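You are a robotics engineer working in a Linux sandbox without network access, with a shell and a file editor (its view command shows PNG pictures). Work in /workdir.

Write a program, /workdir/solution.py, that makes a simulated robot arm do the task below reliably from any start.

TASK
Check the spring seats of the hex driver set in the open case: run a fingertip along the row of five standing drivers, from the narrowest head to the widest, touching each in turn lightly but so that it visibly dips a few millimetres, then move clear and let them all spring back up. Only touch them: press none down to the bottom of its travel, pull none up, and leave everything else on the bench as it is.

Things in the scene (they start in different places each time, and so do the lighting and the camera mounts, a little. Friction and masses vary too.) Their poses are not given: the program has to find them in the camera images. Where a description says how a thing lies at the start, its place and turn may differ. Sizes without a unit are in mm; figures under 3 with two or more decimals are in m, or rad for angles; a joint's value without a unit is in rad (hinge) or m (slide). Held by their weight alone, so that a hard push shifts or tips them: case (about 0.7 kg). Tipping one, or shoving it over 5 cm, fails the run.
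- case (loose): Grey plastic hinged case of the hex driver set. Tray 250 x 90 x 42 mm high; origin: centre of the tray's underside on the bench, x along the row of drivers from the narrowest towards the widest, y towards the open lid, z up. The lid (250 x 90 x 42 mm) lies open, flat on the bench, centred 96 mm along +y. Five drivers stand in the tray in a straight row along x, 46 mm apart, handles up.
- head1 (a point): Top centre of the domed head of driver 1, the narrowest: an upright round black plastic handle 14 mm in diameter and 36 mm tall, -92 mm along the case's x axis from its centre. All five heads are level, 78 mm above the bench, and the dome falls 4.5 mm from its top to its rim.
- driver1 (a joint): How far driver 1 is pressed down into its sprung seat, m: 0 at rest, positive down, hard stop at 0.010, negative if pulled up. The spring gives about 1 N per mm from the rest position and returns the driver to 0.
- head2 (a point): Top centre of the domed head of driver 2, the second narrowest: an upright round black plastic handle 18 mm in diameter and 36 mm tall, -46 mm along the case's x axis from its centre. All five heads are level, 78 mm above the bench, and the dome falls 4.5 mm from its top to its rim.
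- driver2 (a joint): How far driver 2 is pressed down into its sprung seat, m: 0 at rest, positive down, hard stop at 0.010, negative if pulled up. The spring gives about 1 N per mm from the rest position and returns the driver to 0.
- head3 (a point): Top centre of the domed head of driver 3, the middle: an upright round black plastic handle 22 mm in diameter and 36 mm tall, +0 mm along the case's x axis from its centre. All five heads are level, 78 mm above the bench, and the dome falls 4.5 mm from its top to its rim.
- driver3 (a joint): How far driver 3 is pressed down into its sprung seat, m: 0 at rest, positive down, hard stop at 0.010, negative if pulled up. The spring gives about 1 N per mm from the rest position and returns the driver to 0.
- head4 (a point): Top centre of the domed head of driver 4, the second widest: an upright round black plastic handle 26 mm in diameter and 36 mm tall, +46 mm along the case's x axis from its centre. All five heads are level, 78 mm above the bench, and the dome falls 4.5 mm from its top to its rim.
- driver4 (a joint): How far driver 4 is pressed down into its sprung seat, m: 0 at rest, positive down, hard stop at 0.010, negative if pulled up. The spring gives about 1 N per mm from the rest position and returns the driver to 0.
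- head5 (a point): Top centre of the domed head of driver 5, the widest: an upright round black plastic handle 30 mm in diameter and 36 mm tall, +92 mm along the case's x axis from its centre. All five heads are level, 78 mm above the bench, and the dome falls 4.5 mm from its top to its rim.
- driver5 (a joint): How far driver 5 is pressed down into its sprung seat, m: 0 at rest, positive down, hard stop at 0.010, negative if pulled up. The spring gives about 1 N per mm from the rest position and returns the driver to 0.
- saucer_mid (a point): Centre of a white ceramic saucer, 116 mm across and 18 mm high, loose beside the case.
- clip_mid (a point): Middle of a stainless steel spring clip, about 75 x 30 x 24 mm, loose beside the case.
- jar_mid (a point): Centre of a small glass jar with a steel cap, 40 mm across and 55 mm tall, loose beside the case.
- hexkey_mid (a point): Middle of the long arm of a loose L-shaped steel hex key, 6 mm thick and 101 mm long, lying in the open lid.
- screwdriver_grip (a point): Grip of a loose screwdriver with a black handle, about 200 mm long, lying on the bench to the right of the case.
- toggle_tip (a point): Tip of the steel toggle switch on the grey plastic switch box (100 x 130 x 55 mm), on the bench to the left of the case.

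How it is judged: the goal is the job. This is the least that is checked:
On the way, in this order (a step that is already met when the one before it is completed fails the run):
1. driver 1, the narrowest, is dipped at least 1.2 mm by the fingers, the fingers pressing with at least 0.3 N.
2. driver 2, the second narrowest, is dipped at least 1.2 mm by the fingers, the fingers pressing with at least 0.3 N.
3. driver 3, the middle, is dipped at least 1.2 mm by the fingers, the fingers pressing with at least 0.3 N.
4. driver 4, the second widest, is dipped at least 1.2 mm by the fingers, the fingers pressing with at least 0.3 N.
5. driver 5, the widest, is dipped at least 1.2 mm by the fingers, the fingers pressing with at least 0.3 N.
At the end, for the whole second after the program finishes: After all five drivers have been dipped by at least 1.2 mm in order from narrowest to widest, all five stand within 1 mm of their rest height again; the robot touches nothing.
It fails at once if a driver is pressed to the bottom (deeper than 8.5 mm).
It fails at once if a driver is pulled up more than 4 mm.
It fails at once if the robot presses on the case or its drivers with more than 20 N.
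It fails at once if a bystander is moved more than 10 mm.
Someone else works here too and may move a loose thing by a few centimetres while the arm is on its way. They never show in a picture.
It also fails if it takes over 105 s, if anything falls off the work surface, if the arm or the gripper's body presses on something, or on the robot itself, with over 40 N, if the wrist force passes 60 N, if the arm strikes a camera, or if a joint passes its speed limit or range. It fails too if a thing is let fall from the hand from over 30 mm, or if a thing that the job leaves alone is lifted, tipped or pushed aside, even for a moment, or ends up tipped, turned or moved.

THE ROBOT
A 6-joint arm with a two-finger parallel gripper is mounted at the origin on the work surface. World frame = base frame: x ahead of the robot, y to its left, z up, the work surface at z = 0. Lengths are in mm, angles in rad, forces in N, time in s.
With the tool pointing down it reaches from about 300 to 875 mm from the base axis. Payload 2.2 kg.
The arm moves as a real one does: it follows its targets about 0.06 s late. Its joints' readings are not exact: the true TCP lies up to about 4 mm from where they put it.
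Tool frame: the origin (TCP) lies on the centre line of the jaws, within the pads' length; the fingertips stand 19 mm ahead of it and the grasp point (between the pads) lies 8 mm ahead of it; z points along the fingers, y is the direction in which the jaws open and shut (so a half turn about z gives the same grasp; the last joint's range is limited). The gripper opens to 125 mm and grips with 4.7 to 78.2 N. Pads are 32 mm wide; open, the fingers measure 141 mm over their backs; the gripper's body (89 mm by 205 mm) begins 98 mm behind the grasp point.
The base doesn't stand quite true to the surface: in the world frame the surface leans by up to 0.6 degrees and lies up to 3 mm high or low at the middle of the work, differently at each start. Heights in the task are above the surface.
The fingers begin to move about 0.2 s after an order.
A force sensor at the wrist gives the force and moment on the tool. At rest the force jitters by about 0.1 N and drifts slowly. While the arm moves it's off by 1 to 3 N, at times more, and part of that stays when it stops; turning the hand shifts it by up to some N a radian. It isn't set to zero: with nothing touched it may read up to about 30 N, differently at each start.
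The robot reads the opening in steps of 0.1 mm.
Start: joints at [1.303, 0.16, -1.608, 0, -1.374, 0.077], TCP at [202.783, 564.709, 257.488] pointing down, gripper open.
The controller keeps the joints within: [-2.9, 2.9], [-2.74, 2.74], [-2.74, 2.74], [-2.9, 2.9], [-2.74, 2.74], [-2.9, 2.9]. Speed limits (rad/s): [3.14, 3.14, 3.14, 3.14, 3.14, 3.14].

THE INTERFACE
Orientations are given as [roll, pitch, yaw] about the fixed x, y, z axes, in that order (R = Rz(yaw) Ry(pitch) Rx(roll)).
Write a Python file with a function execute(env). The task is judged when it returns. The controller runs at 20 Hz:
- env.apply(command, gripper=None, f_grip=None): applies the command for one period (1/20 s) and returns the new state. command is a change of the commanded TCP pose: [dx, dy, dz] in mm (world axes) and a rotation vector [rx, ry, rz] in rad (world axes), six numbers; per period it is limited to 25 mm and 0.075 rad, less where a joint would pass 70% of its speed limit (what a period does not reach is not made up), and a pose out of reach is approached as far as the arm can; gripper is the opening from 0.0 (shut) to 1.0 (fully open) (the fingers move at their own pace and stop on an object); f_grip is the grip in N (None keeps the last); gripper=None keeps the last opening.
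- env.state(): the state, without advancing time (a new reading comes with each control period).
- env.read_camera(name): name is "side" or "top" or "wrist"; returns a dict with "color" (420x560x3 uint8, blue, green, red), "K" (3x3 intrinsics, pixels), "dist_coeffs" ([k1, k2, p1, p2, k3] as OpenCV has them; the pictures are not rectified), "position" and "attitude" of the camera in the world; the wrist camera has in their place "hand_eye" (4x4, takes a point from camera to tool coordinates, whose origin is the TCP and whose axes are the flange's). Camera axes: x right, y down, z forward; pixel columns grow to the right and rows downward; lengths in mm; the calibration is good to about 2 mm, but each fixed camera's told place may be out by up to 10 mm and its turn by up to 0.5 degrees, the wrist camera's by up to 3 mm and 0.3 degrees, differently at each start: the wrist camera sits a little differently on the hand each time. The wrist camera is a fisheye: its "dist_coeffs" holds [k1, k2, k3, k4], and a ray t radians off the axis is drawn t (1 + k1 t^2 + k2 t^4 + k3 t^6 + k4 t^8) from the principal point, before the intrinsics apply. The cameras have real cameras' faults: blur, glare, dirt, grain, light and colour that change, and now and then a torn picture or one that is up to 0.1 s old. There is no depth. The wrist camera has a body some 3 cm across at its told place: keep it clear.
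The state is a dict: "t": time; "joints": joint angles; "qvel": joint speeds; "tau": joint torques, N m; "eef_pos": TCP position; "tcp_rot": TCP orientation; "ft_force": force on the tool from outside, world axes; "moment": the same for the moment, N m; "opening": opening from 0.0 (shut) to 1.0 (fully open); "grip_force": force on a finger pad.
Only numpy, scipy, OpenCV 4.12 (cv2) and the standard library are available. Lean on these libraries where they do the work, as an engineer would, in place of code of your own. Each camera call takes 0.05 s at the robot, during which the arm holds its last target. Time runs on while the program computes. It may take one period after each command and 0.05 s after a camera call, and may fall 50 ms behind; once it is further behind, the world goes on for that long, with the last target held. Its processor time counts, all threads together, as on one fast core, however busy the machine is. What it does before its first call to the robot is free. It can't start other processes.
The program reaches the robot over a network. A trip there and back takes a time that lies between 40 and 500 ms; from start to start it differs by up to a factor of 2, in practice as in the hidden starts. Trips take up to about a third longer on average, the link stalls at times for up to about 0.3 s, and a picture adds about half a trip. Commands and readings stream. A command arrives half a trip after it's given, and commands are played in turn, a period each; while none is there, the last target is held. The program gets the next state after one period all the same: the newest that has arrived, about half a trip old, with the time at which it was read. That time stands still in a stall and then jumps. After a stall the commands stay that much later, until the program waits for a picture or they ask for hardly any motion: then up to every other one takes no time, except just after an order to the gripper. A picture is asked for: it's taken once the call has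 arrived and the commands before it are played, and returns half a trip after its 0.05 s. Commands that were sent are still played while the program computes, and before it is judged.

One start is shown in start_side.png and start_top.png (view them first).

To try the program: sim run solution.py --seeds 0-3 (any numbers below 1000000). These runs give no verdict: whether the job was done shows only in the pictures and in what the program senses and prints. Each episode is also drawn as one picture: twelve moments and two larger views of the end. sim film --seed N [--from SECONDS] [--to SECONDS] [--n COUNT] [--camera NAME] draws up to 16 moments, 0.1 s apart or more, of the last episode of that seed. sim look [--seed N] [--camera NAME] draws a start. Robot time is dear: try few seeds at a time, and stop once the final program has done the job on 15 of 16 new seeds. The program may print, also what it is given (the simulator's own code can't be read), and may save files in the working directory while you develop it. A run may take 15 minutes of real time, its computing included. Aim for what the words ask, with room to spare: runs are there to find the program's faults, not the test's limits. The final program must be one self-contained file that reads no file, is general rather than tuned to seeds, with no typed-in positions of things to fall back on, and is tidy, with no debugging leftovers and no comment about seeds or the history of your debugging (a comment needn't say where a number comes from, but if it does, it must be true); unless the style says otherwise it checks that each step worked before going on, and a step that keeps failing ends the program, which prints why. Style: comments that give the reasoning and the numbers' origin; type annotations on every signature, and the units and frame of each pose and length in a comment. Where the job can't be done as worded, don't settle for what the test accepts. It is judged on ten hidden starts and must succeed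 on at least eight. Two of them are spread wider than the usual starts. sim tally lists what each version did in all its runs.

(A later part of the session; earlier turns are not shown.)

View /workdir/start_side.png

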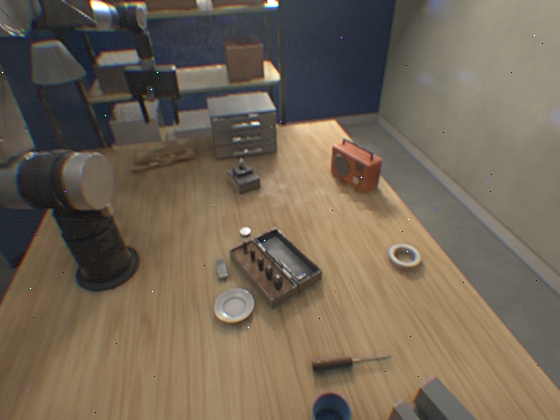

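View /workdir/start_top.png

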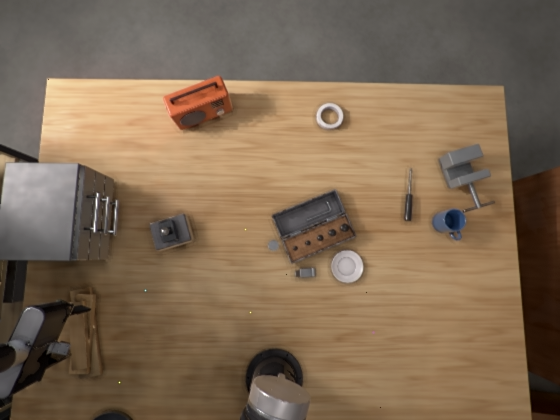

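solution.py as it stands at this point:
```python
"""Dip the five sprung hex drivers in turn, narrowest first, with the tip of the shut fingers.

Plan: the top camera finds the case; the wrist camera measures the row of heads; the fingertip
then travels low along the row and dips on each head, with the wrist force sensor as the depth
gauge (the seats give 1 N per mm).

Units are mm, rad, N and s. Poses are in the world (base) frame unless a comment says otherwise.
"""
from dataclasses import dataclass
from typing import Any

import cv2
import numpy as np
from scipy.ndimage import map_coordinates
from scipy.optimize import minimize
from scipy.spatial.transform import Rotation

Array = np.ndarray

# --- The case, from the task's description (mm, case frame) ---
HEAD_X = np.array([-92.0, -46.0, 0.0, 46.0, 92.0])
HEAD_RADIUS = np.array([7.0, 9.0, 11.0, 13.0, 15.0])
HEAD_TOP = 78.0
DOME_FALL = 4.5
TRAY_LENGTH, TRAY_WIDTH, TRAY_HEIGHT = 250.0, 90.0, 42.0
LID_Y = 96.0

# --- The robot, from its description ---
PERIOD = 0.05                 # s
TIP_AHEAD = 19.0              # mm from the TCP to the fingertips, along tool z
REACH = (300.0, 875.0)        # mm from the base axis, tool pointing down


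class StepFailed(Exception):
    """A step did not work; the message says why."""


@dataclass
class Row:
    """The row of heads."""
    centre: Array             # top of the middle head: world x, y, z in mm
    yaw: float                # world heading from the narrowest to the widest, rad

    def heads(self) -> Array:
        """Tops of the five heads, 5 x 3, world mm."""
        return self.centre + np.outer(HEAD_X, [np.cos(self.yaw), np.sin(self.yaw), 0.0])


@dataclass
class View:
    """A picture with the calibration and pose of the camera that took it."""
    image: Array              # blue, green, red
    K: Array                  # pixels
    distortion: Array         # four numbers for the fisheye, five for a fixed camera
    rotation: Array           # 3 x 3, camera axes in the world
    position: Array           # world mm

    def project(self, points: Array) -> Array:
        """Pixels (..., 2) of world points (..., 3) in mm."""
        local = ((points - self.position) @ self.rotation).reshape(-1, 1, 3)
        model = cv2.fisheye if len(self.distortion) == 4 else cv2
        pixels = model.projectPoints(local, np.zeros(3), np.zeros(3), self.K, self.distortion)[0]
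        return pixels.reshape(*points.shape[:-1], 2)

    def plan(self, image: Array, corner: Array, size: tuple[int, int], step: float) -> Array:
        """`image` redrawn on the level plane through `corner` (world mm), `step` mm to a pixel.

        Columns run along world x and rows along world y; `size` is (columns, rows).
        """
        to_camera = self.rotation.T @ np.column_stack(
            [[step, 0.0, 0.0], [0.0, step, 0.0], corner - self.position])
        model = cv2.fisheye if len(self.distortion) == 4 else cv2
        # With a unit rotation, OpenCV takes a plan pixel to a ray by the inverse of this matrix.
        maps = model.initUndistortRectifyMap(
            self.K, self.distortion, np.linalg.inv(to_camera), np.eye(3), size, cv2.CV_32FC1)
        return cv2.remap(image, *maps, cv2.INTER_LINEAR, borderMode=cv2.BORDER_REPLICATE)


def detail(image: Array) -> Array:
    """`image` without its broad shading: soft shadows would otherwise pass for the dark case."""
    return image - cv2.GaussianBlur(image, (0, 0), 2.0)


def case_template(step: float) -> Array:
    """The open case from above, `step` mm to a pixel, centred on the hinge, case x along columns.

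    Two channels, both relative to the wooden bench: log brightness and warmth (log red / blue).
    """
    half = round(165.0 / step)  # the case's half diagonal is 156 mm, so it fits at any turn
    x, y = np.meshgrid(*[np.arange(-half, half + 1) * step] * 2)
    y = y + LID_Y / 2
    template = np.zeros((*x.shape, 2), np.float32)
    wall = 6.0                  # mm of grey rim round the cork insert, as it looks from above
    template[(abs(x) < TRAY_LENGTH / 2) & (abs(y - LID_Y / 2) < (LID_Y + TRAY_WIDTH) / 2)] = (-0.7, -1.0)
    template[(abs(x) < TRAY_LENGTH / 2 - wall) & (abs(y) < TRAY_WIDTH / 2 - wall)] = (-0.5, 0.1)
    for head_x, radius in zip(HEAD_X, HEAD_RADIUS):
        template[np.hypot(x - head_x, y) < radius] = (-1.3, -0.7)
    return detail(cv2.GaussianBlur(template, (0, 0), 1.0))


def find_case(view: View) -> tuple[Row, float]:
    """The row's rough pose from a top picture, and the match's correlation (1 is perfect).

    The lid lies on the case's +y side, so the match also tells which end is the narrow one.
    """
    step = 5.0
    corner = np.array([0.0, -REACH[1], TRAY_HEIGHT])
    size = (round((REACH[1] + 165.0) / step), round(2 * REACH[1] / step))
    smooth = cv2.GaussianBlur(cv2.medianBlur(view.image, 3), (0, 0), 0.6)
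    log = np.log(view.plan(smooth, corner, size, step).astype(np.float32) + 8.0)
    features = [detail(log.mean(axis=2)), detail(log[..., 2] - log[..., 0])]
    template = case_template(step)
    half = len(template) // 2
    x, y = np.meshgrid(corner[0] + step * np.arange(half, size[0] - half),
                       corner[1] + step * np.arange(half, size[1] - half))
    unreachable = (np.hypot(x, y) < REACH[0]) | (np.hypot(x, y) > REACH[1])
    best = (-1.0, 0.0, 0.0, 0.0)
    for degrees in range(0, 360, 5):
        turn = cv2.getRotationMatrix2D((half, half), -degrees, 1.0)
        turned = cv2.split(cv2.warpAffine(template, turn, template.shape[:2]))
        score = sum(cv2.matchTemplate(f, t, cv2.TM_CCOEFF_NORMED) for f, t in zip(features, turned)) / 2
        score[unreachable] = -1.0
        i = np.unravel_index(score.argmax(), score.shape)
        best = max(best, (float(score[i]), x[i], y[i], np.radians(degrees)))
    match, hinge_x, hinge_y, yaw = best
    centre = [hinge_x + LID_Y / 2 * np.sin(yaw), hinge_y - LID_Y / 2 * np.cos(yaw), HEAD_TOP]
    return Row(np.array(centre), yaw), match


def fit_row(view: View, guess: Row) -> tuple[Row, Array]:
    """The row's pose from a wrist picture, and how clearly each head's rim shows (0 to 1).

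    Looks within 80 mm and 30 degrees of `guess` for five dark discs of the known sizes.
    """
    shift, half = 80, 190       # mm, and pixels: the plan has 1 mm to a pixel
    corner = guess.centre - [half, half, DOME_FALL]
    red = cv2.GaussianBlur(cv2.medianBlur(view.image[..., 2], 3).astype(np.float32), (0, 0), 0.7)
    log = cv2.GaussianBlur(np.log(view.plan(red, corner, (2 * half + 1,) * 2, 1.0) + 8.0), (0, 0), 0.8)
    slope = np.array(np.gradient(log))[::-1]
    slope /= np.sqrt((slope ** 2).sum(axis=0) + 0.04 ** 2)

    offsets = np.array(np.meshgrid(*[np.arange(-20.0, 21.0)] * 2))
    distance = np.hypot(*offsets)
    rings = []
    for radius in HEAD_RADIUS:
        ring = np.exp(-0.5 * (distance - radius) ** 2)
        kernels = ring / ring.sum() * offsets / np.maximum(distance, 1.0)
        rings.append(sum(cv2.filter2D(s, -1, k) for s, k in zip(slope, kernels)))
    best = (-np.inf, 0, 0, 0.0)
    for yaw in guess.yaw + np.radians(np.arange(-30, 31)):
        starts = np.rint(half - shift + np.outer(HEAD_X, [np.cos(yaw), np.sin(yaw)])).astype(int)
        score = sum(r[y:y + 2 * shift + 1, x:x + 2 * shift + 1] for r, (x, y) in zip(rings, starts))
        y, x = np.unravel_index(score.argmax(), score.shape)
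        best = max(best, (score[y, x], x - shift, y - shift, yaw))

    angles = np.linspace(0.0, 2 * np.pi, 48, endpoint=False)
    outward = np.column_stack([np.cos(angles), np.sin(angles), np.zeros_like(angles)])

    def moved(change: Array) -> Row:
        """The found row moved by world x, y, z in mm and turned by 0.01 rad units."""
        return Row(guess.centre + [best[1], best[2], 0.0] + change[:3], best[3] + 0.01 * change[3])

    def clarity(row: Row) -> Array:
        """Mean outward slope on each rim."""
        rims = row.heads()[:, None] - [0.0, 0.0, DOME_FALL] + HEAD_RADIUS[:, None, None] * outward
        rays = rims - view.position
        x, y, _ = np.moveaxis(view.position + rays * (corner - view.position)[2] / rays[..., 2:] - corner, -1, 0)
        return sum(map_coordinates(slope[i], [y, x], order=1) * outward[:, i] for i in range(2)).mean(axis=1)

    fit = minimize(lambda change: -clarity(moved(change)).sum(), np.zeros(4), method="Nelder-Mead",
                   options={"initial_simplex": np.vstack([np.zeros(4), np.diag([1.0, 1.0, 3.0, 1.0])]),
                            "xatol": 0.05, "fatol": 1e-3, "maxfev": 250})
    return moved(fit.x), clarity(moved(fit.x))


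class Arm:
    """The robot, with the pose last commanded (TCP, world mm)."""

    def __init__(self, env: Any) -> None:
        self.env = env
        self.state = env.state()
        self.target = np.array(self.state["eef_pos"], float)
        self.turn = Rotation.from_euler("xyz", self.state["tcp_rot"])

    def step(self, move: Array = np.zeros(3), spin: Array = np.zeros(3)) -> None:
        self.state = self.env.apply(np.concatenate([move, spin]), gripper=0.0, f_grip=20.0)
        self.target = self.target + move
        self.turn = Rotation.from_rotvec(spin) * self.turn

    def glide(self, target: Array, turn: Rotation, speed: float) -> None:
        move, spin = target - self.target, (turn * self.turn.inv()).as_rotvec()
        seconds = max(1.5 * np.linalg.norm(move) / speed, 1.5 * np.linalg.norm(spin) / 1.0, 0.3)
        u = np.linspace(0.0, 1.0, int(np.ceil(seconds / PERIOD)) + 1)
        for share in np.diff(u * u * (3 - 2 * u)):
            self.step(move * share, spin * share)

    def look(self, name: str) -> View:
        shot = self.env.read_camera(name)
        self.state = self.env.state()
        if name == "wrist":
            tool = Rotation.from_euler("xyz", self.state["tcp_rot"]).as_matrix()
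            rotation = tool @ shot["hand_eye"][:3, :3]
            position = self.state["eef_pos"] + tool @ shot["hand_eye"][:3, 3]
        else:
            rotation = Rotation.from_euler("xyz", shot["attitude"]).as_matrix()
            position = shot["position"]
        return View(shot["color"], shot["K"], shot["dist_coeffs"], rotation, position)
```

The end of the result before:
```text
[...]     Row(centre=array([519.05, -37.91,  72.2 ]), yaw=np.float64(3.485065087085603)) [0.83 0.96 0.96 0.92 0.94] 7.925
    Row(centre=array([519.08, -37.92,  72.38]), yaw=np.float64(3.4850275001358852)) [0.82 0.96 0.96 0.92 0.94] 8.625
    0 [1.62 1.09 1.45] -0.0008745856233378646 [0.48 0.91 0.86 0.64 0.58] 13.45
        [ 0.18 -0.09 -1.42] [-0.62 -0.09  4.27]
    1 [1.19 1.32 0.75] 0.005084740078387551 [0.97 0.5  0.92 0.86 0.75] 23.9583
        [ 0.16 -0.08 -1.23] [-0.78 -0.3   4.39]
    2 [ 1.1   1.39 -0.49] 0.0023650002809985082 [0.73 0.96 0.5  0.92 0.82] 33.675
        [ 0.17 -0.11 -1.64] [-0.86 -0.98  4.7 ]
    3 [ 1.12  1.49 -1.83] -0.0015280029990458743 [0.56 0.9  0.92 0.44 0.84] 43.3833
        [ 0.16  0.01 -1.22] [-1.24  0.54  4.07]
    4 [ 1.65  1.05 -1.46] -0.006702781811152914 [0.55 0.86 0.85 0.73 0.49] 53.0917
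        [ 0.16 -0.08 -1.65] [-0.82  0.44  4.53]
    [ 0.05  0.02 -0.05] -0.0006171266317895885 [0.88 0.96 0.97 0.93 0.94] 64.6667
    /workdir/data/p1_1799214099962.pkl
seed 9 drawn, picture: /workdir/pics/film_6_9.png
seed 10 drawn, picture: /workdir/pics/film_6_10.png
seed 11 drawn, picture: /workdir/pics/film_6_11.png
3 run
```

```bash
cd /workdir; cat > dev/plot.py <<'E'
import sys;sys.path.insert(0,'/workdir')
import pickle,numpy as np,glob,cv2
from solution import *
np.set_printoptions(precision=2,suppress=True,linewidth=160)
rows=[];I=[]
for f in sorted(glob.glob('data/p1*'))[2:]:
  L,P=pickle.load(open(f,'rb'))
  t=np.array([s['t'] for c,s in L]);z=np.array([s['eef_pos'][2] for c,s in L]);F=np.array([s['ft_force'] for c,s in L]);cz=np.array([c[2] for c,s in L])+257.488
  im=np.full((400,1800,3),255,np.uint8)
  m=t>12;F=F-F[m][5];z0=z.min()
  for v in range(-2,7): cv2.line(im,(0,300-v*40),(1800,300-v*40),(220,220,220))
  for y,col in[(F[:,2],(0,0,255)),(F[:,0],(0,160,0)),(F[:,1],(255,0,0)),(z0+4-z,(0,0,0)),(z0+4-cz,(150,150,150))]:
    cv2.polylines(im,[np.c_[(t[m]-12)*38,300-y[m]*40].astype(np.int32)],False,col)
  rows.append(im)
  c=P[4][1];he=c['hand_eye'];v=View(c['color'],c['K'],c['dist_coeffs'],he[:3,:3],he[:3,3]);print(he[:3,3],c['K'][0])
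  J=[]
  for k in(1,3,4,9):
    q=cv2.resize(P[k][1]['color'][190:270,282:362],None,fx=5,fy=5,interpolation=cv2.INTER_CUBIC)
    q=(255*(q/255)**0.7).astype(np.uint8)
    for p in v.project(np.array([[16,-7.5,19],[16,0,19],[16,7.5,19.]])): cv2.circle(q,tuple(((p-[282,190]+.5)*5).astype(int).tolist()),2,(0,255,0),-1)
    J.append(q)
  I.append(np.hstack(J))
cv2.imwrite('m.png',np.vstack(rows));cv2.imwrite('m2.png',np.vstack(I))
E
python3 dev/plot.py
```

View /workdir/m.png

View /workdir/m2.png

```text
[  74.14  -24.43 -186.32] [366.89   0.   279.5 ]
[  74.14  -24.43 -186.32] [366.89   0.   279.5 ]
[  74.14  -24.43 -186.33] [366.89   0.   279.5 ]
```

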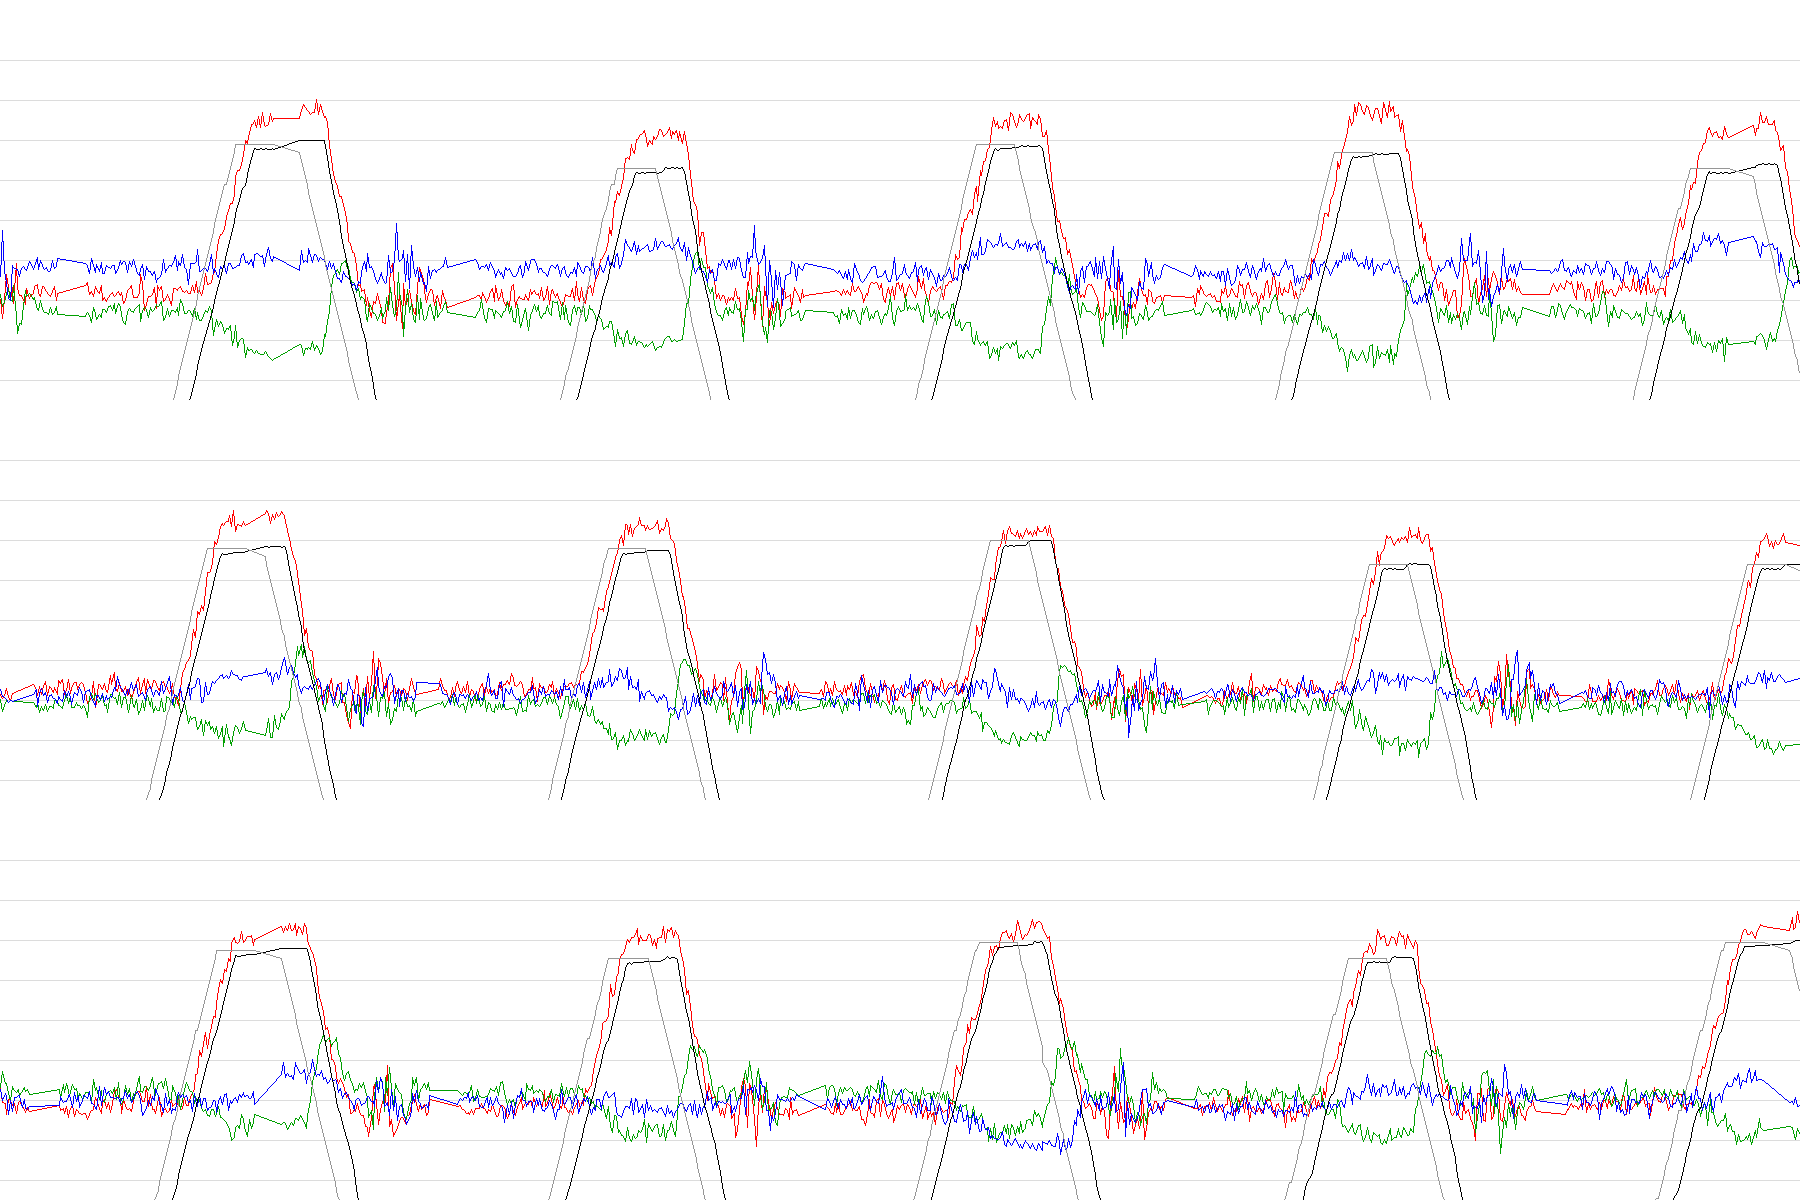

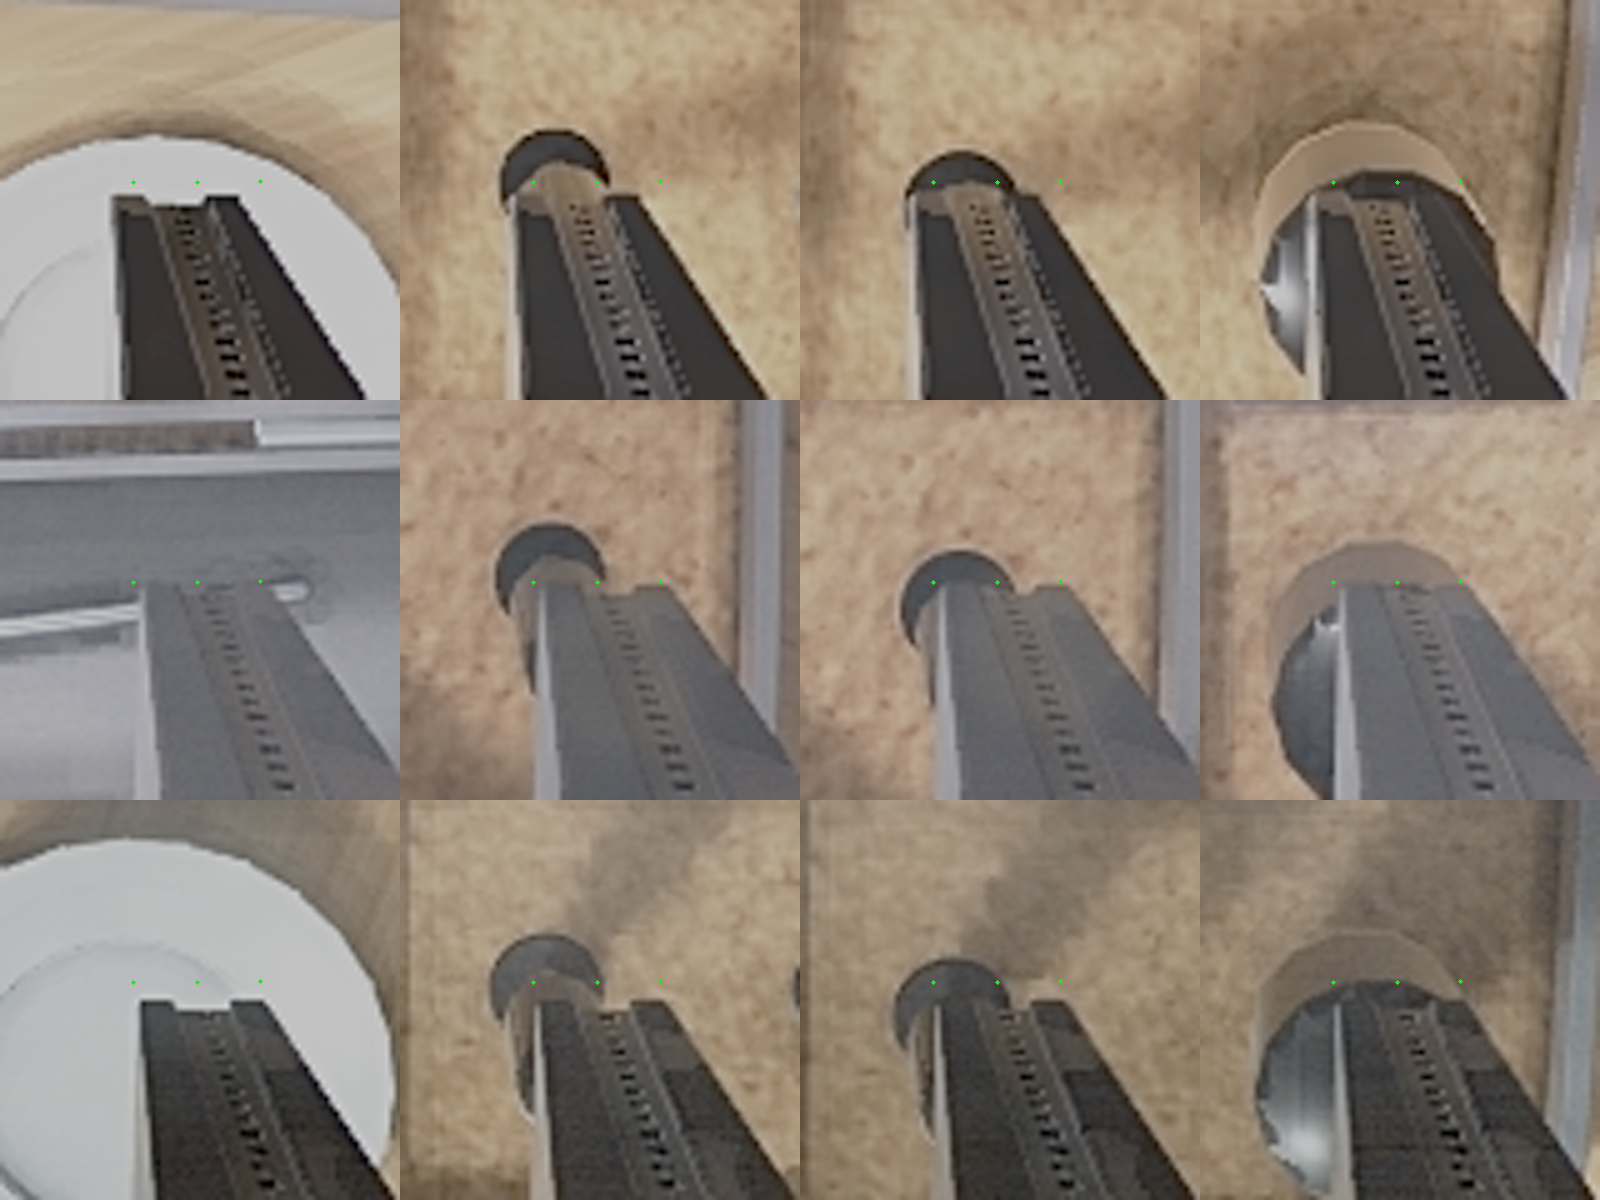

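```bash
cd /workdir; cat > solution.py <<'E'
"""Dip the five sprung hex drivers in turn, narrowest first, with the tip of the shut fingers.

The top camera finds the case and the wrist camera measures the row of heads. The fingertip then
runs low along the row and dips on each head, with the wrist force sensor as the depth gauge. It
lifts between heads: dragged against the flank of a dome it would push the loose case along.

Units are mm, rad, N and s. Poses are in the world (base) frame unless a comment says otherwise.
"""
from dataclasses import dataclass
from typing import Any

import cv2
import numpy as np
from scipy.ndimage import map_coordinates
from scipy.optimize import least_squares, minimize
from scipy.spatial.transform import Rotation

Array = np.ndarray
UP = np.array([0.0, 0.0, 1.0])

# --- The case, from the task's description (mm, case frame) ---
HEAD_X = np.array([-92.0, -46.0, 0.0, 46.0, 92.0])
HEAD_RADIUS = np.array([7.0, 9.0, 11.0, 13.0, 15.0])
HEAD_TOP = 78.0
DOME_FALL = 4.5
TRAY_LENGTH, TRAY_WIDTH, TRAY_HEIGHT = 250.0, 90.0, 42.0
LID_Y = 96.0
SPRING_RATE = 1.0         # N/mm

# --- The robot, from its description ---
PERIOD = 0.05             # s
TIP_AHEAD = 19.0          # mm from the TCP to the fingertips, along tool z
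REACH = (300.0, 875.0)    # mm from the base axis, tool pointing down

# --- Seeing ---
CASE_MATCH = 0.38         # correlation: measured 0.44 or more on the case, 0.36 or less elsewhere
RIM_CLARITY = 0.5         # an unhidden rim measures 0.7 to 1, bare cork or bench about 0
# Places for the middle head while the row is measured (tool frame, mm). The first is nearly
# straight under the wrist camera, where the domes show as discs and the fingers hide none. The
# others put the row in another part of the picture, in case of glare or dirt.
VIEWPOINTS = np.array([[65.0, -24.0, 115.0], [100.0, 0.0, 135.0], [45.0, -55.0, 100.0]])
AGREEMENT = 2.0           # mm between two pictures from one place; more means one was torn
CASE_MOVED = 5.0          # mm; views from different places differ by up to about 3 on a still case

# --- Touching ---
DIP = 3.5                 # mm: "a few", and far from both the 1.2 needed and the 8.5 forbidden
GOOD_DIP = (2.2, 6.0)     # mm: measured depths that count as done, with 1 mm or more to spare
GOOD_RATE = (0.6, 1.6)    # N/mm: what was touched must feel like a driver's spring
SPRUNG_BACK = 1.0         # mm between the heights where the fingertip met and left the head
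SEEN_CLEARANCE = 12.0     # mm over a head whose height was only seen, which is good to about 5
FELT_CLEARANCE = 6.0      # mm over a height that was felt; the bench's lean adds 0.5 per head
OVERREACH = 10.0          # mm below the expected top at which a head counts as missed
CREEP = 5.0               # mm/s: slow enough for the force reading to be about as good as at rest
MAX_LEAD = 2.5            # mm the command may run ahead of the reading, however late that is
TOUCH_FORCE = 0.8         # N: several times the sensor's jitter
SIDE_FORCE = 3.0          # N: a square press gives about 1; more could slide the 0.7 kg case
TRIES = 3


class StepFailed(Exception):
    """A step did not work; the message says why."""


@dataclass
class Row:
    """The row of heads."""
    centre: Array         # top of the middle head, world mm
    yaw: float            # world heading from the narrowest to the widest, rad

    def heads(self) -> Array:
        """Tops of the five heads, 5 x 3, world mm."""
        return self.centre + np.outer(HEAD_X, [np.cos(self.yaw), np.sin(self.yaw), 0.0])

    def shift_from(self, other: "Row") -> float:
        """The largest level distance between matching heads of the two rows, mm."""
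        return float(np.linalg.norm((self.heads() - other.heads())[:, :2], axis=1).max())


@dataclass
class View:
    """A picture with the calibration and pose of the camera that took it."""
    image: Array          # blue, green, red
    K: Array              # pixels
    distortion: Array     # four numbers for the fisheye, five for a fixed camera
    rotation: Array       # 3 x 3, the camera's axes in the world
    position: Array       # world mm

    def plan(self, image: Array, corner: Array, size: tuple[int, int], step: float) -> Array:
        """`image` redrawn on the level plane through `corner` (world mm), `step` mm to a pixel.

        Columns run along world x and rows along world y; `size` is (columns, rows).
        """
        pixel_to_ray = self.rotation.T @ np.column_stack(
            [[step, 0.0, 0.0], [0.0, step, 0.0], corner - self.position])
        model = cv2.fisheye if len(self.distortion) == 4 else cv2
        # Given a unit new camera matrix, OpenCV takes pixels to rays by the inverse of its R.
        maps = model.initUndistortRectifyMap(
            self.K, self.distortion, np.linalg.inv(pixel_to_ray), np.eye(3), size, cv2.CV_32FC1)
        return cv2.remap(image, *maps, cv2.INTER_LINEAR, borderMode=cv2.BORDER_REPLICATE)


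# ------------------------------------------------------------------------------------- Vision

def detail(image: Array) -> Array:
    """`image` without its broad shading: soft shadows would otherwise pass for the dark case."""
    return image - cv2.GaussianBlur(image, (0, 0), 2.0)


def case_template(step: float) -> Array:
    """The open case from above, `step` mm to a pixel, centred on the hinge, case x along columns.

    Two channels, both rough and relative to the wooden bench: log brightness, and warmth (log of
    red over blue). The plastic is dark and cold, the insert dark and warm, the heads darkest.
    """
    half = round(165.0 / step)    # the case's half diagonal is 156 mm, so it fits at any turn
    x, from_hinge = np.meshgrid(*[np.arange(-half, half + 1) * step] * 2)
    y = from_hinge + LID_Y / 2    # x and y: case frame, mm
    wall = 6.0                    # mm of grey rim round the insert, as it looks from above
    template = np.zeros((*x.shape, 2), np.float32)
    template[(abs(x) < TRAY_LENGTH / 2) & (abs(from_hinge) < (LID_Y + TRAY_WIDTH) / 2)] = -0.7, -1.0
    template[(abs(x) < TRAY_LENGTH / 2 - wall) & (abs(y) < TRAY_WIDTH / 2 - wall)] = -0.5, 0.1
    for head_x, radius in zip(HEAD_X, HEAD_RADIUS):
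        template[np.hypot(x - head_x, y) < radius] = -1.3, -0.7
    return detail(cv2.GaussianBlur(template, (0, 0), 1.0))


def match_case(view: View) -> tuple[Row, float]:
    """The row's rough pose from a top picture, and the match's correlation (1 is perfect).

    The lid lies on the case's +y side, so the match also tells which end is the narrow one.
    """
    step = 5.0                                        # mm; a top pixel covers about 3.5
    corner = np.array([0.0, -REACH[1], TRAY_HEIGHT])  # world mm: all of the reach ahead
    template = case_template(step)
    half = len(template) // 2
    size = (round(REACH[1] / step) + half, round(2 * REACH[1] / step))
    smooth = cv2.GaussianBlur(cv2.medianBlur(view.image, 3), (0, 0), 0.6)
    # Logarithms take the light's strength out of the contrast; the 8 keeps dark grain quiet.
    log = np.log(view.plan(smooth, corner, size, step).astype(np.float32) + 8.0)
    features = [detail(log.mean(axis=2)), detail(log[..., 2] - log[..., 0])]
    x, y = np.meshgrid(corner[0] + step * np.arange(half, size[0] - half),
                       corner[1] + step * np.arange(half, size[1] - half))
    unreachable = (np.hypot(x, y) < REACH[0]) | (np.hypot(x, y) > REACH[1])
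    candidates = []
    for degrees in range(0, 360, 5):
        turn = cv2.getRotationMatrix2D((half, half), -degrees, 1.0)
        turned = cv2.split(cv2.warpAffine(template, turn, template.shape[:2]))
        score = np.mean([cv2.matchTemplate(feature, pattern, cv2.TM_CCOEFF_NORMED)
                         for feature, pattern in zip(features, turned)], axis=0)
        score[unreachable] = -1.0
        peak = np.unravel_index(score.argmax(), score.shape)
        candidates.append((float(score[peak]), x[peak], y[peak], np.radians(degrees)))
    match, hinge_x, hinge_y, yaw = max(candidates)
    centre = [hinge_x + LID_Y / 2 * np.sin(yaw), hinge_y - LID_Y / 2 * np.cos(yaw), HEAD_TOP]
    return Row(np.array(centre), yaw), match


def edge_directions(view: View, corner: Array, size: int) -> Array:
    """Directions from dark to light (2 x size x size) on a 1 mm plan from `corner` (world mm).

    Clear edges all have a length near 1, so that a glint outweighs nothing.
    """
    red = cv2.medianBlur(view.image[..., 2], 3)    # the brown insert is lightest in red
    red = cv2.GaussianBlur(red.astype(np.float32), (0, 0), 0.7)
    log = cv2.GaussianBlur(np.log(view.plan(red, corner, (size, size), 1.0) + 8.0), (0, 0), 0.8)
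    slope = np.array(np.gradient(log))[::-1]
    texture = 0.04                                 # per mm: weaker slopes are grain, not edges
    return slope / np.sqrt((slope ** 2).sum(axis=0) + texture ** 2)


def search_row(edges: Array, guess: Row, shift: int) -> Row:
    """The best row within `shift` mm and 30 degrees of `guess`, the centre of the plan `edges`."""
    offsets = np.array(np.meshgrid(*[np.arange(-20.0, 21.0)] * 2))    # mm; holds the widest rim
    distance = np.hypot(*offsets)
    discs = []    # for each head: how well a dark disc of its size fits at every pixel
    for radius in HEAD_RADIUS:
        ring = np.exp(-0.5 * (distance - radius) ** 2)
        kernels = ring / ring.sum() * offsets / np.maximum(distance, 1.0)
        discs.append(sum(cv2.filter2D(edge, -1, kernel) for edge, kernel in zip(edges, kernels)))
    span = 2 * shift + 1
    candidates = []
    for yaw in guess.yaw + np.radians(np.arange(-30, 31)):
        starts = len(edges[0]) // 2 - shift + np.outer(HEAD_X, [np.cos(yaw), np.sin(yaw)])
        score = sum(disc[y:y + span, x:x + span]
                    for disc, (x, y) in zip(discs, np.rint(starts).astype(int)))
        y, x = np.unravel_index(score.argmax(), score.shape)
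        candidates.append((score[y, x], x - shift, y - shift, yaw))
    _, x, y, yaw = max(candidates)
    return Row(guess.centre + [x, y, 0.0], yaw)


def fit_row(view: View, guess: Row) -> tuple[Row, Array]:
    """The row's pose from a wrist picture, and how clearly each head's rim shows (up to 1)."""
    shift = 80            # mm: covers the top camera's error and a move of a few centimetres
    half = shift + 110    # mm: the widest head ends 107 from the row's centre
    corner = guess.centre - [half, half, DOME_FALL]    # world mm, level with the rims
    edges = edge_directions(view, corner, 2 * half + 1)
    found = search_row(edges, guess, shift)
    angles = np.linspace(0.0, 2 * np.pi, 48, endpoint=False)
    outward = np.column_stack([np.cos(angles), np.sin(angles), np.zeros_like(angles)])

    def adjusted(change: Array) -> Row:
        """The found row moved by world x, y, z and turned by an arc at its end head, all in mm."""
        return Row(found.centre + change[:3], found.yaw + change[3] / HEAD_X[-1])

    def clarity(row: Row) -> Array:
        """The mean outward edge strength round each of the row's rims."""
        rims = row.heads()[:, None] - DOME_FALL * UP + HEAD_RADIUS[:, None, None] * outward
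        rays = rims - view.position
        on_plan = view.position + rays * (corner - view.position)[2] / rays[..., 2:] - corner
        pixels = [on_plan[..., 1], on_plan[..., 0]]
        return sum(map_coordinates(edge, pixels, order=1) * normal
                   for edge, normal in zip(edges, outward.T)).mean(axis=1)

    # The row's known length gives its height as well, though a third as sharply as its place.
    simplex = np.vstack([np.zeros(4), np.diag([1.0, 1.0, 3.0, 1.0])])
    fit = minimize(lambda change: -clarity(adjusted(change)).sum(), simplex[0],
                   method="Nelder-Mead",
                   options={"initial_simplex": simplex, "xatol": 0.05, "fatol": 1e-3})
    return adjusted(fit.x), clarity(adjusted(fit.x))


# ------------------------------------------------------------------------------------- Motion

class Arm:
    """The robot with its tool pointing down. Positions are the fingertips', in world mm."""

    def __init__(self, env: Any) -> None:
        self.env = env
        self.state = env.state()
        self.target = self.tip                        # where the commands so far lead
        self.yaw = float(self.state["tcp_rot"][2])    # commanded world heading of tool x, rad

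    @property
    def tip(self) -> Array:
        """The newest reading of the fingertips' place, world mm."""
        return self.state["eef_pos"] - TIP_AHEAD * UP

    def step(self, move: Array, spin: float = 0.0) -> None:
        """For one period, move by `move` (world mm) and turn by `spin` (rad about world z)."""
        self.state = self.env.apply(np.concatenate([move, spin * UP]))
        self.target = self.target + move
        self.yaw += spin

    def hold(self, seconds: float) -> Array:
        """Stand still; returns the mean force read meanwhile (N, world axes, not zeroed)."""
        forces = []
        for _ in range(round(seconds / PERIOD)):
            self.step(np.zeros(3))
            forces.append(self.state["ft_force"])
        return np.mean(forces, axis=0)

    def set_fingers(self, opening: float) -> None:
        """Order the fingers to `opening` (0 shut, 1 open), with a light grip of 10 N."""
        self.state = self.env.apply(np.zeros(6), gripper=opening, f_grip=10.0)

    def glide(self, target: Array, speed: float, yaw: float | None = None) -> None:
        """Move straight to `target` (world mm) and `yaw`, at up to `speed` mm/s and 1 rad/s."""
        move = target - self.target
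        spin = 0.0 if yaw is None else yaw - self.yaw
        # The smooth start and stop below peak at 1.5 times their mean speed.
        seconds = max(1.5 * np.linalg.norm(move) / speed, 1.5 * abs(spin), 0.2)
        time = np.linspace(0.0, 1.0, int(np.ceil(seconds / PERIOD)) + 1)
        for share in np.diff(time ** 2 * (3 - 2 * time)):
            self.step(move * share, spin * share)

    def stop_and_look(self, camera: str) -> View:
        """Come to rest and take a picture."""
        self.hold(0.5)    # the arm settles, and a picture may be 0.1 s old
        shot = self.env.read_camera(camera)
        self.state = self.env.state()
        # A picture waits for all earlier commands, so the reading now shows where they led. That
        # matters once: until it first moves, the arm reads some mm from its commanded pose.
        self.target = self.tip
        if "hand_eye" in shot:
            tool = Rotation.from_euler("xyz", self.state["tcp_rot"]).as_matrix()
            rotation = tool @ shot["hand_eye"][:3, :3]
            position = self.state["eef_pos"] + tool @ shot["hand_eye"][:3, 3]
        else:
            rotation = Rotation.from_euler("xyz", shot["attitude"]).as_matrix()
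            position = shot["position"]
        return View(shot["color"], shot["K"], shot["dist_coeffs"], rotation, position)


def viewing_pose(row: Row, viewpoint: Array) -> tuple[Array, float]:
    """Fingertip place (world mm) and tool yaw that put the middle head at `viewpoint` (tool mm).

    Tool y lies along the row. The row then runs across the wrist picture, and the shut tip has
    its narrow way (15 mm by 32) between the neighbours. Of the two such turns, the one nearer to
    facing away from the base keeps the last joint within a quarter turn of its middle.
    """
    outward = np.arctan2(row.centre[1], row.centre[0])
    yaw = float(outward + (row.yaw - outward) % np.pi - np.pi / 2)
    tool = Rotation.from_euler("xyz", [np.pi, 0.0, yaw])
    return row.centre - tool.apply(viewpoint) - TIP_AHEAD * UP, yaw


def lift_clear(arm: Arm) -> None:
    """Raise the fingertips straight up to 100 mm over the heads, if they are lower."""
    arm.glide(arm.target + max(HEAD_TOP + 100.0 - arm.target[2], 0.0) * UP, 100.0)


# ------------------------------------------------------------------------------------ The job

def find_case(arm: Arm) -> Row:
    """The row's rough pose from the top camera, while the arm is still out of its way."""
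    for _ in range(2 * TRIES):
        row, match = match_case(arm.stop_and_look("top"))
        if match >= CASE_MATCH:
            return row
    raise StepFailed(f"the top camera does not show the case (match {match:.2f})")


def measure_row(arm: Arm, guess: Row) -> Row:
    """Measure the row with the wrist camera, from above `guess`."""
    for viewpoint in np.tile(VIEWPOINTS, (2, 1)):
        place, yaw = viewing_pose(guess, viewpoint)
        arm.glide(place, 150.0, yaw)
        fits = [fit_row(arm.stop_and_look("wrist"), guess) for _ in range(2)]
        first, second = (row for row, _ in fits)
        # Four rims must show: a row taken the wrong way round matches at most three.
        clear = all((clarity > RIM_CLARITY).sum() >= 4 for _, clarity in fits)
        if clear and second.shift_from(first) < AGREEMENT:
            return second
    raise StepFailed("the wrist camera does not show the row of heads clearly")


def check_row_in_place(arm: Arm, row: Row) -> None:
    """Make sure, just before a touch, that nobody has moved the case."""
    for _ in range(2):
        seen, clarity = fit_row(arm.stop_and_look("wrist"), row)
        # From this low the fingers hide one head, and the farthest is seen too much from the side.
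        if (clarity > RIM_CLARITY).sum() >= 3 and seen.shift_from(row) < CASE_MOVED:
            return
    raise StepFailed("the row is not seen where it was")


class Stroke:
    """One slow vertical move of the fingertip, with a record of height against upward force."""

    def __init__(self, arm: Arm, zero: Array) -> None:
        self.arm = arm
        self.zero = zero                   # force reading with nothing touched, N, world axes
        self.heights: list[float] = []     # world z, mm
        self.forces: list[Array] = []      # N, world axes
        self.deadline = arm.state["t"] + 15.0    # s; the longest stroke takes about 6

    def creep(self, direction: float) -> None:
        """One period up (1), down (-1) or still (0); waits whenever the readings fall behind."""
        arm = self.arm
        if arm.state["t"] > self.deadline:
            raise StepFailed("the arm does not follow its commands")
        waiting = abs(arm.target[2] - arm.tip[2]) > MAX_LEAD
        arm.step(np.zeros(3) if waiting else direction * CREEP * PERIOD * UP)
        self.heights.append(arm.tip[2])
        self.forces.append(arm.state["ft_force"] - self.zero)

    def recent(self) -> tuple[float, Array]:
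        """Height (world mm) and force (N, world axes), averaged over the last three readings."""
        return float(np.mean(self.heights[-3:])), np.mean(self.forces[-3:], axis=0)

    def spring(self) -> tuple[float, float]:
        """The height where contact begins (world mm) and the rate below it (N/mm)."""
        heights, forces = np.array(self.heights), np.array(self.forces)[:, 2]
        start = [heights.min() + max(forces.max(), TOUCH_FORCE) / SPRING_RATE, SPRING_RATE]
        fit = least_squares(lambda p: p[1] * np.maximum(p[0] - heights, 0.0) - forces, start,
                            loss="soft_l1", f_scale=0.3)
        return float(fit.x[0]), float(fit.x[1])


def press(stroke: Stroke, expected_top: float) -> None:
    """Creep down until the head under the tip, near `expected_top` (world z, mm), is DIP down."""
    arm = stroke.arm
    while True:
        stroke.creep(-1.0)
        height, force = stroke.recent()
        if np.linalg.norm(force[:2]) > SIDE_FORCE:
            raise StepFailed("the fingertip met something from the side")
        # Readings are late, so add the travel that is already commanded but not yet felt.
        depth = force[2] / SPRING_RATE + height - arm.target[2]
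        if force[2] > TOUCH_FORCE and depth >= DIP:
            while arm.tip[2] - arm.target[2] > 0.5:    # mm; under load it stops about 0.1 short
                stroke.creep(0.0)
            for _ in range(4):
                stroke.creep(0.0)
            if stroke.recent()[1][2] > (DIP - 1.0) * SPRING_RATE:    # else it was a false alarm
                return
        elif force[2] <= TOUCH_FORCE and height < expected_top - OVERREACH:
            raise StepFailed("no head was under the fingertip")


def dip(arm: Arm, expected_top: float) -> tuple[float, float, float]:
    """Dip the head under the tip and let it up again, checking both by feel.

    Returns the height of its top (world z, mm), the depth (mm) and the spring's rate (N/mm).
    """
    zero = arm.hold(0.3)    # the sensor drifts and shifts with every move, so zero it each time
    down = Stroke(arm, zero)
    press(down, expected_top)
    top, rate = down.spring()
    depth = top - min(down.heights)
    if not (GOOD_DIP[0] < depth < GOOD_DIP[1] and GOOD_RATE[0] < rate < GOOD_RATE[1]):
        raise StepFailed(f"it gave {depth:.1f} mm at {rate:.1f} N/mm")
    up = Stroke(arm, zero)
    while arm.target[2] < top + FELT_CLEARANCE:
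        up.creep(1.0)
    left_at, _ = up.spring()
    if abs(left_at - top) > SPRUNG_BACK:
        raise StepFailed(f"it came back to {left_at - top:+.1f} mm from its rest height")
    return top, depth, rate


def run_along_row(arm: Arm, row: Row) -> Row:
    """Dip the heads in order; returns the row as last measured.

    After any fault the row is measured afresh and the same driver tried again, which keeps the
    order.
    """
    top, clearance = row.centre[2], SEEN_CLEARANCE    # world z, and height above it, mm
    for index in range(len(HEAD_X)):
        for attempt in range(1, TRIES + 1):
            hover = np.append(row.heads()[index, :2], top + clearance)    # world mm
            arm.glide(hover, 100.0)
            try:
                check_row_in_place(arm, row)
                top, depth, rate = dip(arm, top)
            except StepFailed as fault:
                if attempt == TRIES:
                    raise StepFailed(f"driver {index + 1}: {fault}") from fault
                print(f"Driver {index + 1}: {fault}; measuring the row again.")
                lift_clear(arm)
                row = measure_row(arm, row)
                top, clearance = row.centre[2], SEEN_CLEARANCE
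            else:
                print(f"Driver {index + 1} dipped {depth:.1f} mm at {rate:.2f} N/mm, sprang back.")
                clearance = FELT_CLEARANCE
                break
    return row


def execute(env: Any) -> None:
    """Check the five spring seats, then leave the hand open and clear above the case."""
    arm = Arm(env)
    try:
        arm.set_fingers(0.0)
        rough = find_case(arm)
        # Cross the bench at the starting height, well above what lies between, then go down.
        place, yaw = viewing_pose(rough, VIEWPOINTS[0])
        arm.glide(np.append(place[:2], arm.target[2]), 250.0, yaw)
        row = measure_row(arm, rough)
        if arm.state["opening"] > 0.02:    # 2.5 mm: a wider gap would let a dome sink in
            raise StepFailed("the fingers did not shut")
        row = run_along_row(arm, row)
        lift_clear(arm)
        shift = measure_row(arm, row).shift_from(row)
        print(f"Done: all five drivers checked; the row stands within {shift:.1f} mm of its place.")
    except StepFailed as fault:
        print(f"Stopped: {fault}.")
        lift_clear(arm)
    arm.set_fingers(1.0)
    arm.hold(1.0)
E
cat > dev/t_wr.py <<'E'
import sys;sys.path.insert(0,'/workdir')
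from solution import *
import pickle,glob,time
np.set_printoptions(precision=2,suppress=True,linewidth=160)
def view(c,s):
    T=Rotation.from_euler('xyz',s['tcp_rot']).as_matrix()
    return View(c['color'],c['K'],c['dist_coeffs'],T@c['hand_eye'][:3,:3],s['eef_pos']+T@c['hand_eye'][:3,3])
rng=np.random.default_rng(0)
for f in sorted(glob.glob('data/p1*')):
    L,P=pickle.load(open(f,'rb'));c=P[0][1]
    g,m=match_case(View(c['color'],c['K'],c['dist_coeffs'],Rotation.from_euler('xyz',c['attitude']).as_matrix(),c['position']))
    v=view(P[1][1],P[1][2]);r,cl=fit_row(v,g);print(round(m,2),r.centre,cl)
    print('  flipped',fit_row(v,Row(g.centre,g.yaw+np.pi))[1],' across',fit_row(v,Row(g.centre,g.yaw+np.pi/2))[1])
    r2,cl=fit_row(v,Row(g.centre+[45,-45,0],g.yaw+.3));print('  moved',round(r2.shift_from(r),2))
    for k in (1,3):
      v=view(P[k][1],P[k][2]);im=v.image.astype(np.float32)
      for n,d in dict(blur=cv2.GaussianBlur(im,(0,0),2.5),haze=im*.35+140,dark=im*.3+rng.normal(0,7,im.shape),noise=im+rng.normal(0,20,im.shape)).items():
        v.image=np.clip(d,0,255).astype(np.uint8);r2,cl=fit_row(v,r if k==3 else g);print('  ',k,n,round(r2.shift_from(r),1),round(r2.centre[2]-r.centre[2],1),cl)
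E
python3 dev/t_wr.py
```

```text
0.52 [ 469.94 -102.93   74.57] [0.94 0.96 0.94 0.94 0.88]
  flipped [0.38 0.46 0.86 0.32 0.17]  across [0.33 0.43 0.14 0.46 0.6 ]
  moved 0.07
   1 blur 0.2 -0.1 [0.78 0.89 0.87 0.86 0.76]
   1 haze 0.2 -0.1 [0.58 0.63 0.62 0.59 0.45]
   1 dark 0.2 -0.6 [0.9  0.92 0.93 0.91 0.82]
   1 noise 0.1 -0.2 [0.92 0.94 0.91 0.92 0.82]
   3 blur 1.4 -1.4 [0.46 0.87 0.8  0.59 0.63]
   3 haze 2.7 3.7 [0.25 0.59 0.53 0.35 0.38]
   3 dark 1.5 0.1 [0.29 0.89 0.83 0.61 0.72]
   3 noise 4.1 4.1 [0.54 0.88 0.88 0.66 0.59]
0.53 [554.86  12.88  76.99] [0.73 0.93 0.9  0.93 0.9 ]
  flipped [0.54 0.41 0.6  0.7  0.31]  across [ 0.63  0.21  0.9   0.36 -0.01]
  moved 0.02
   1 blur 1.0 -1.0 [0.68 0.85 0.83 0.81 0.77]
   1 haze 0.3 0.9 [0.32 0.47 0.47 0.48 0.4 ]
   1 dark 0.4 1.3 [0.76 0.84 0.77 0.87 0.77]
   1 noise 0.1 -0.1 [0.68 0.84 0.85 0.88 0.85]
   3 blur 2.8 0.6 [0.39 0.94 0.85 0.56 0.64]
   3 haze 2.8 4.9 [0.2  0.63 0.53 0.31 0.31]
   3 dark 2.8 -0.3 [0.28 0.91 0.69 0.59 0.53]
   3 noise 1.9 1.4 [0.31 0.96 0.78 0.51 0.59]
0.57 [ 527.43 -157.13   76.13] [0.89 0.97 0.97 0.94 0.95]
  flipped [0.53 0.55 0.88 0.28 0.33]  across [ 0.49  0.44 -0.19  0.85  0.35]
  moved 0.04
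   1 blur 0.3 -1.1 [0.75 0.89 0.91 0.89 0.88]
   1 haze 0.1 0.2 [0.49 0.68 0.68 0.67 0.62]
   1 dark 0.1 -0.8 [0.8  0.93 0.93 0.94 0.91]
   1 noise 0.2 -0.3 [0.89 0.96 0.97 0.94 0.93]
   3 blur 4.0 2.4 [0.49 0.81 0.79 0.6  0.71]
   3 haze 2.5 3.8 [0.17 0.68 0.62 0.39 0.48]
   3 dark 4.1 4.5 [0.42 0.82 0.8  0.69 0.69]
   3 noise 3.6 3.7 [0.46 0.83 0.87 0.57 0.73]
0.46 [ 474.89 -120.57   79.02] [0.95 0.94 0.94 0.93 0.72]
  flipped [0.24 0.55 0.89 0.44 0.41]  across [0.48 0.49 0.31 0.24 0.22]
  moved 0.01
   1 blur 0.3 0.2 [0.83 0.87 0.86 0.82 0.64]
   1 haze 0.4 -0.4 [0.67 0.66 0.66 0.6  0.42]
   1 dark 0.1 -0.1 [0.93 0.92 0.91 0.9  0.67]
   1 noise 0.4 -1.7 [0.92 0.91 0.94 0.9  0.72]
   3 blur 1.5 -0.6 [0.45 0.88 0.79 0.68 0.54]
   3 haze 1.1 -0.2 [0.19 0.64 0.51 0.4  0.39]
   3 dark 2.1 0.3 [0.26 0.9  0.87 0.75 0.56]
   3 noise 1.2 -1.6 [0.39 0.94 0.88 0.81 0.59]
0.6 [519.05 -37.92  72.21] [0.83 0.96 0.96 0.92 0.94]
  flipped [0.5  0.46 0.95 0.37 0.16]  across [0.67 0.54 0.36 0.31 0.39]
  moved 0.07
   1 blur 0.5 -3.3 [0.66 0.88 0.89 0.86 0.84]
   1 haze 0.2 0.4 [0.46 0.63 0.68 0.59 0.48]
   1 dark 0.1 -0.4 [0.72 0.93 0.94 0.9  0.9 ]
   1 noise 0.4 -0.7 [0.73 0.91 0.95 0.92 0.88]
   3 blur 71.6 5.0 [0.71 0.74 0.69 0.45 0.44]
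   3 haze 2.2 3.4 [0.27 0.62 0.52 0.32 0.32]
   3 dark 2.6 2.2 [0.57 0.84 0.83 0.67 0.56]
   3 noise 2.3 0.5 [0.65 0.93 0.8  0.51 0.59]
```

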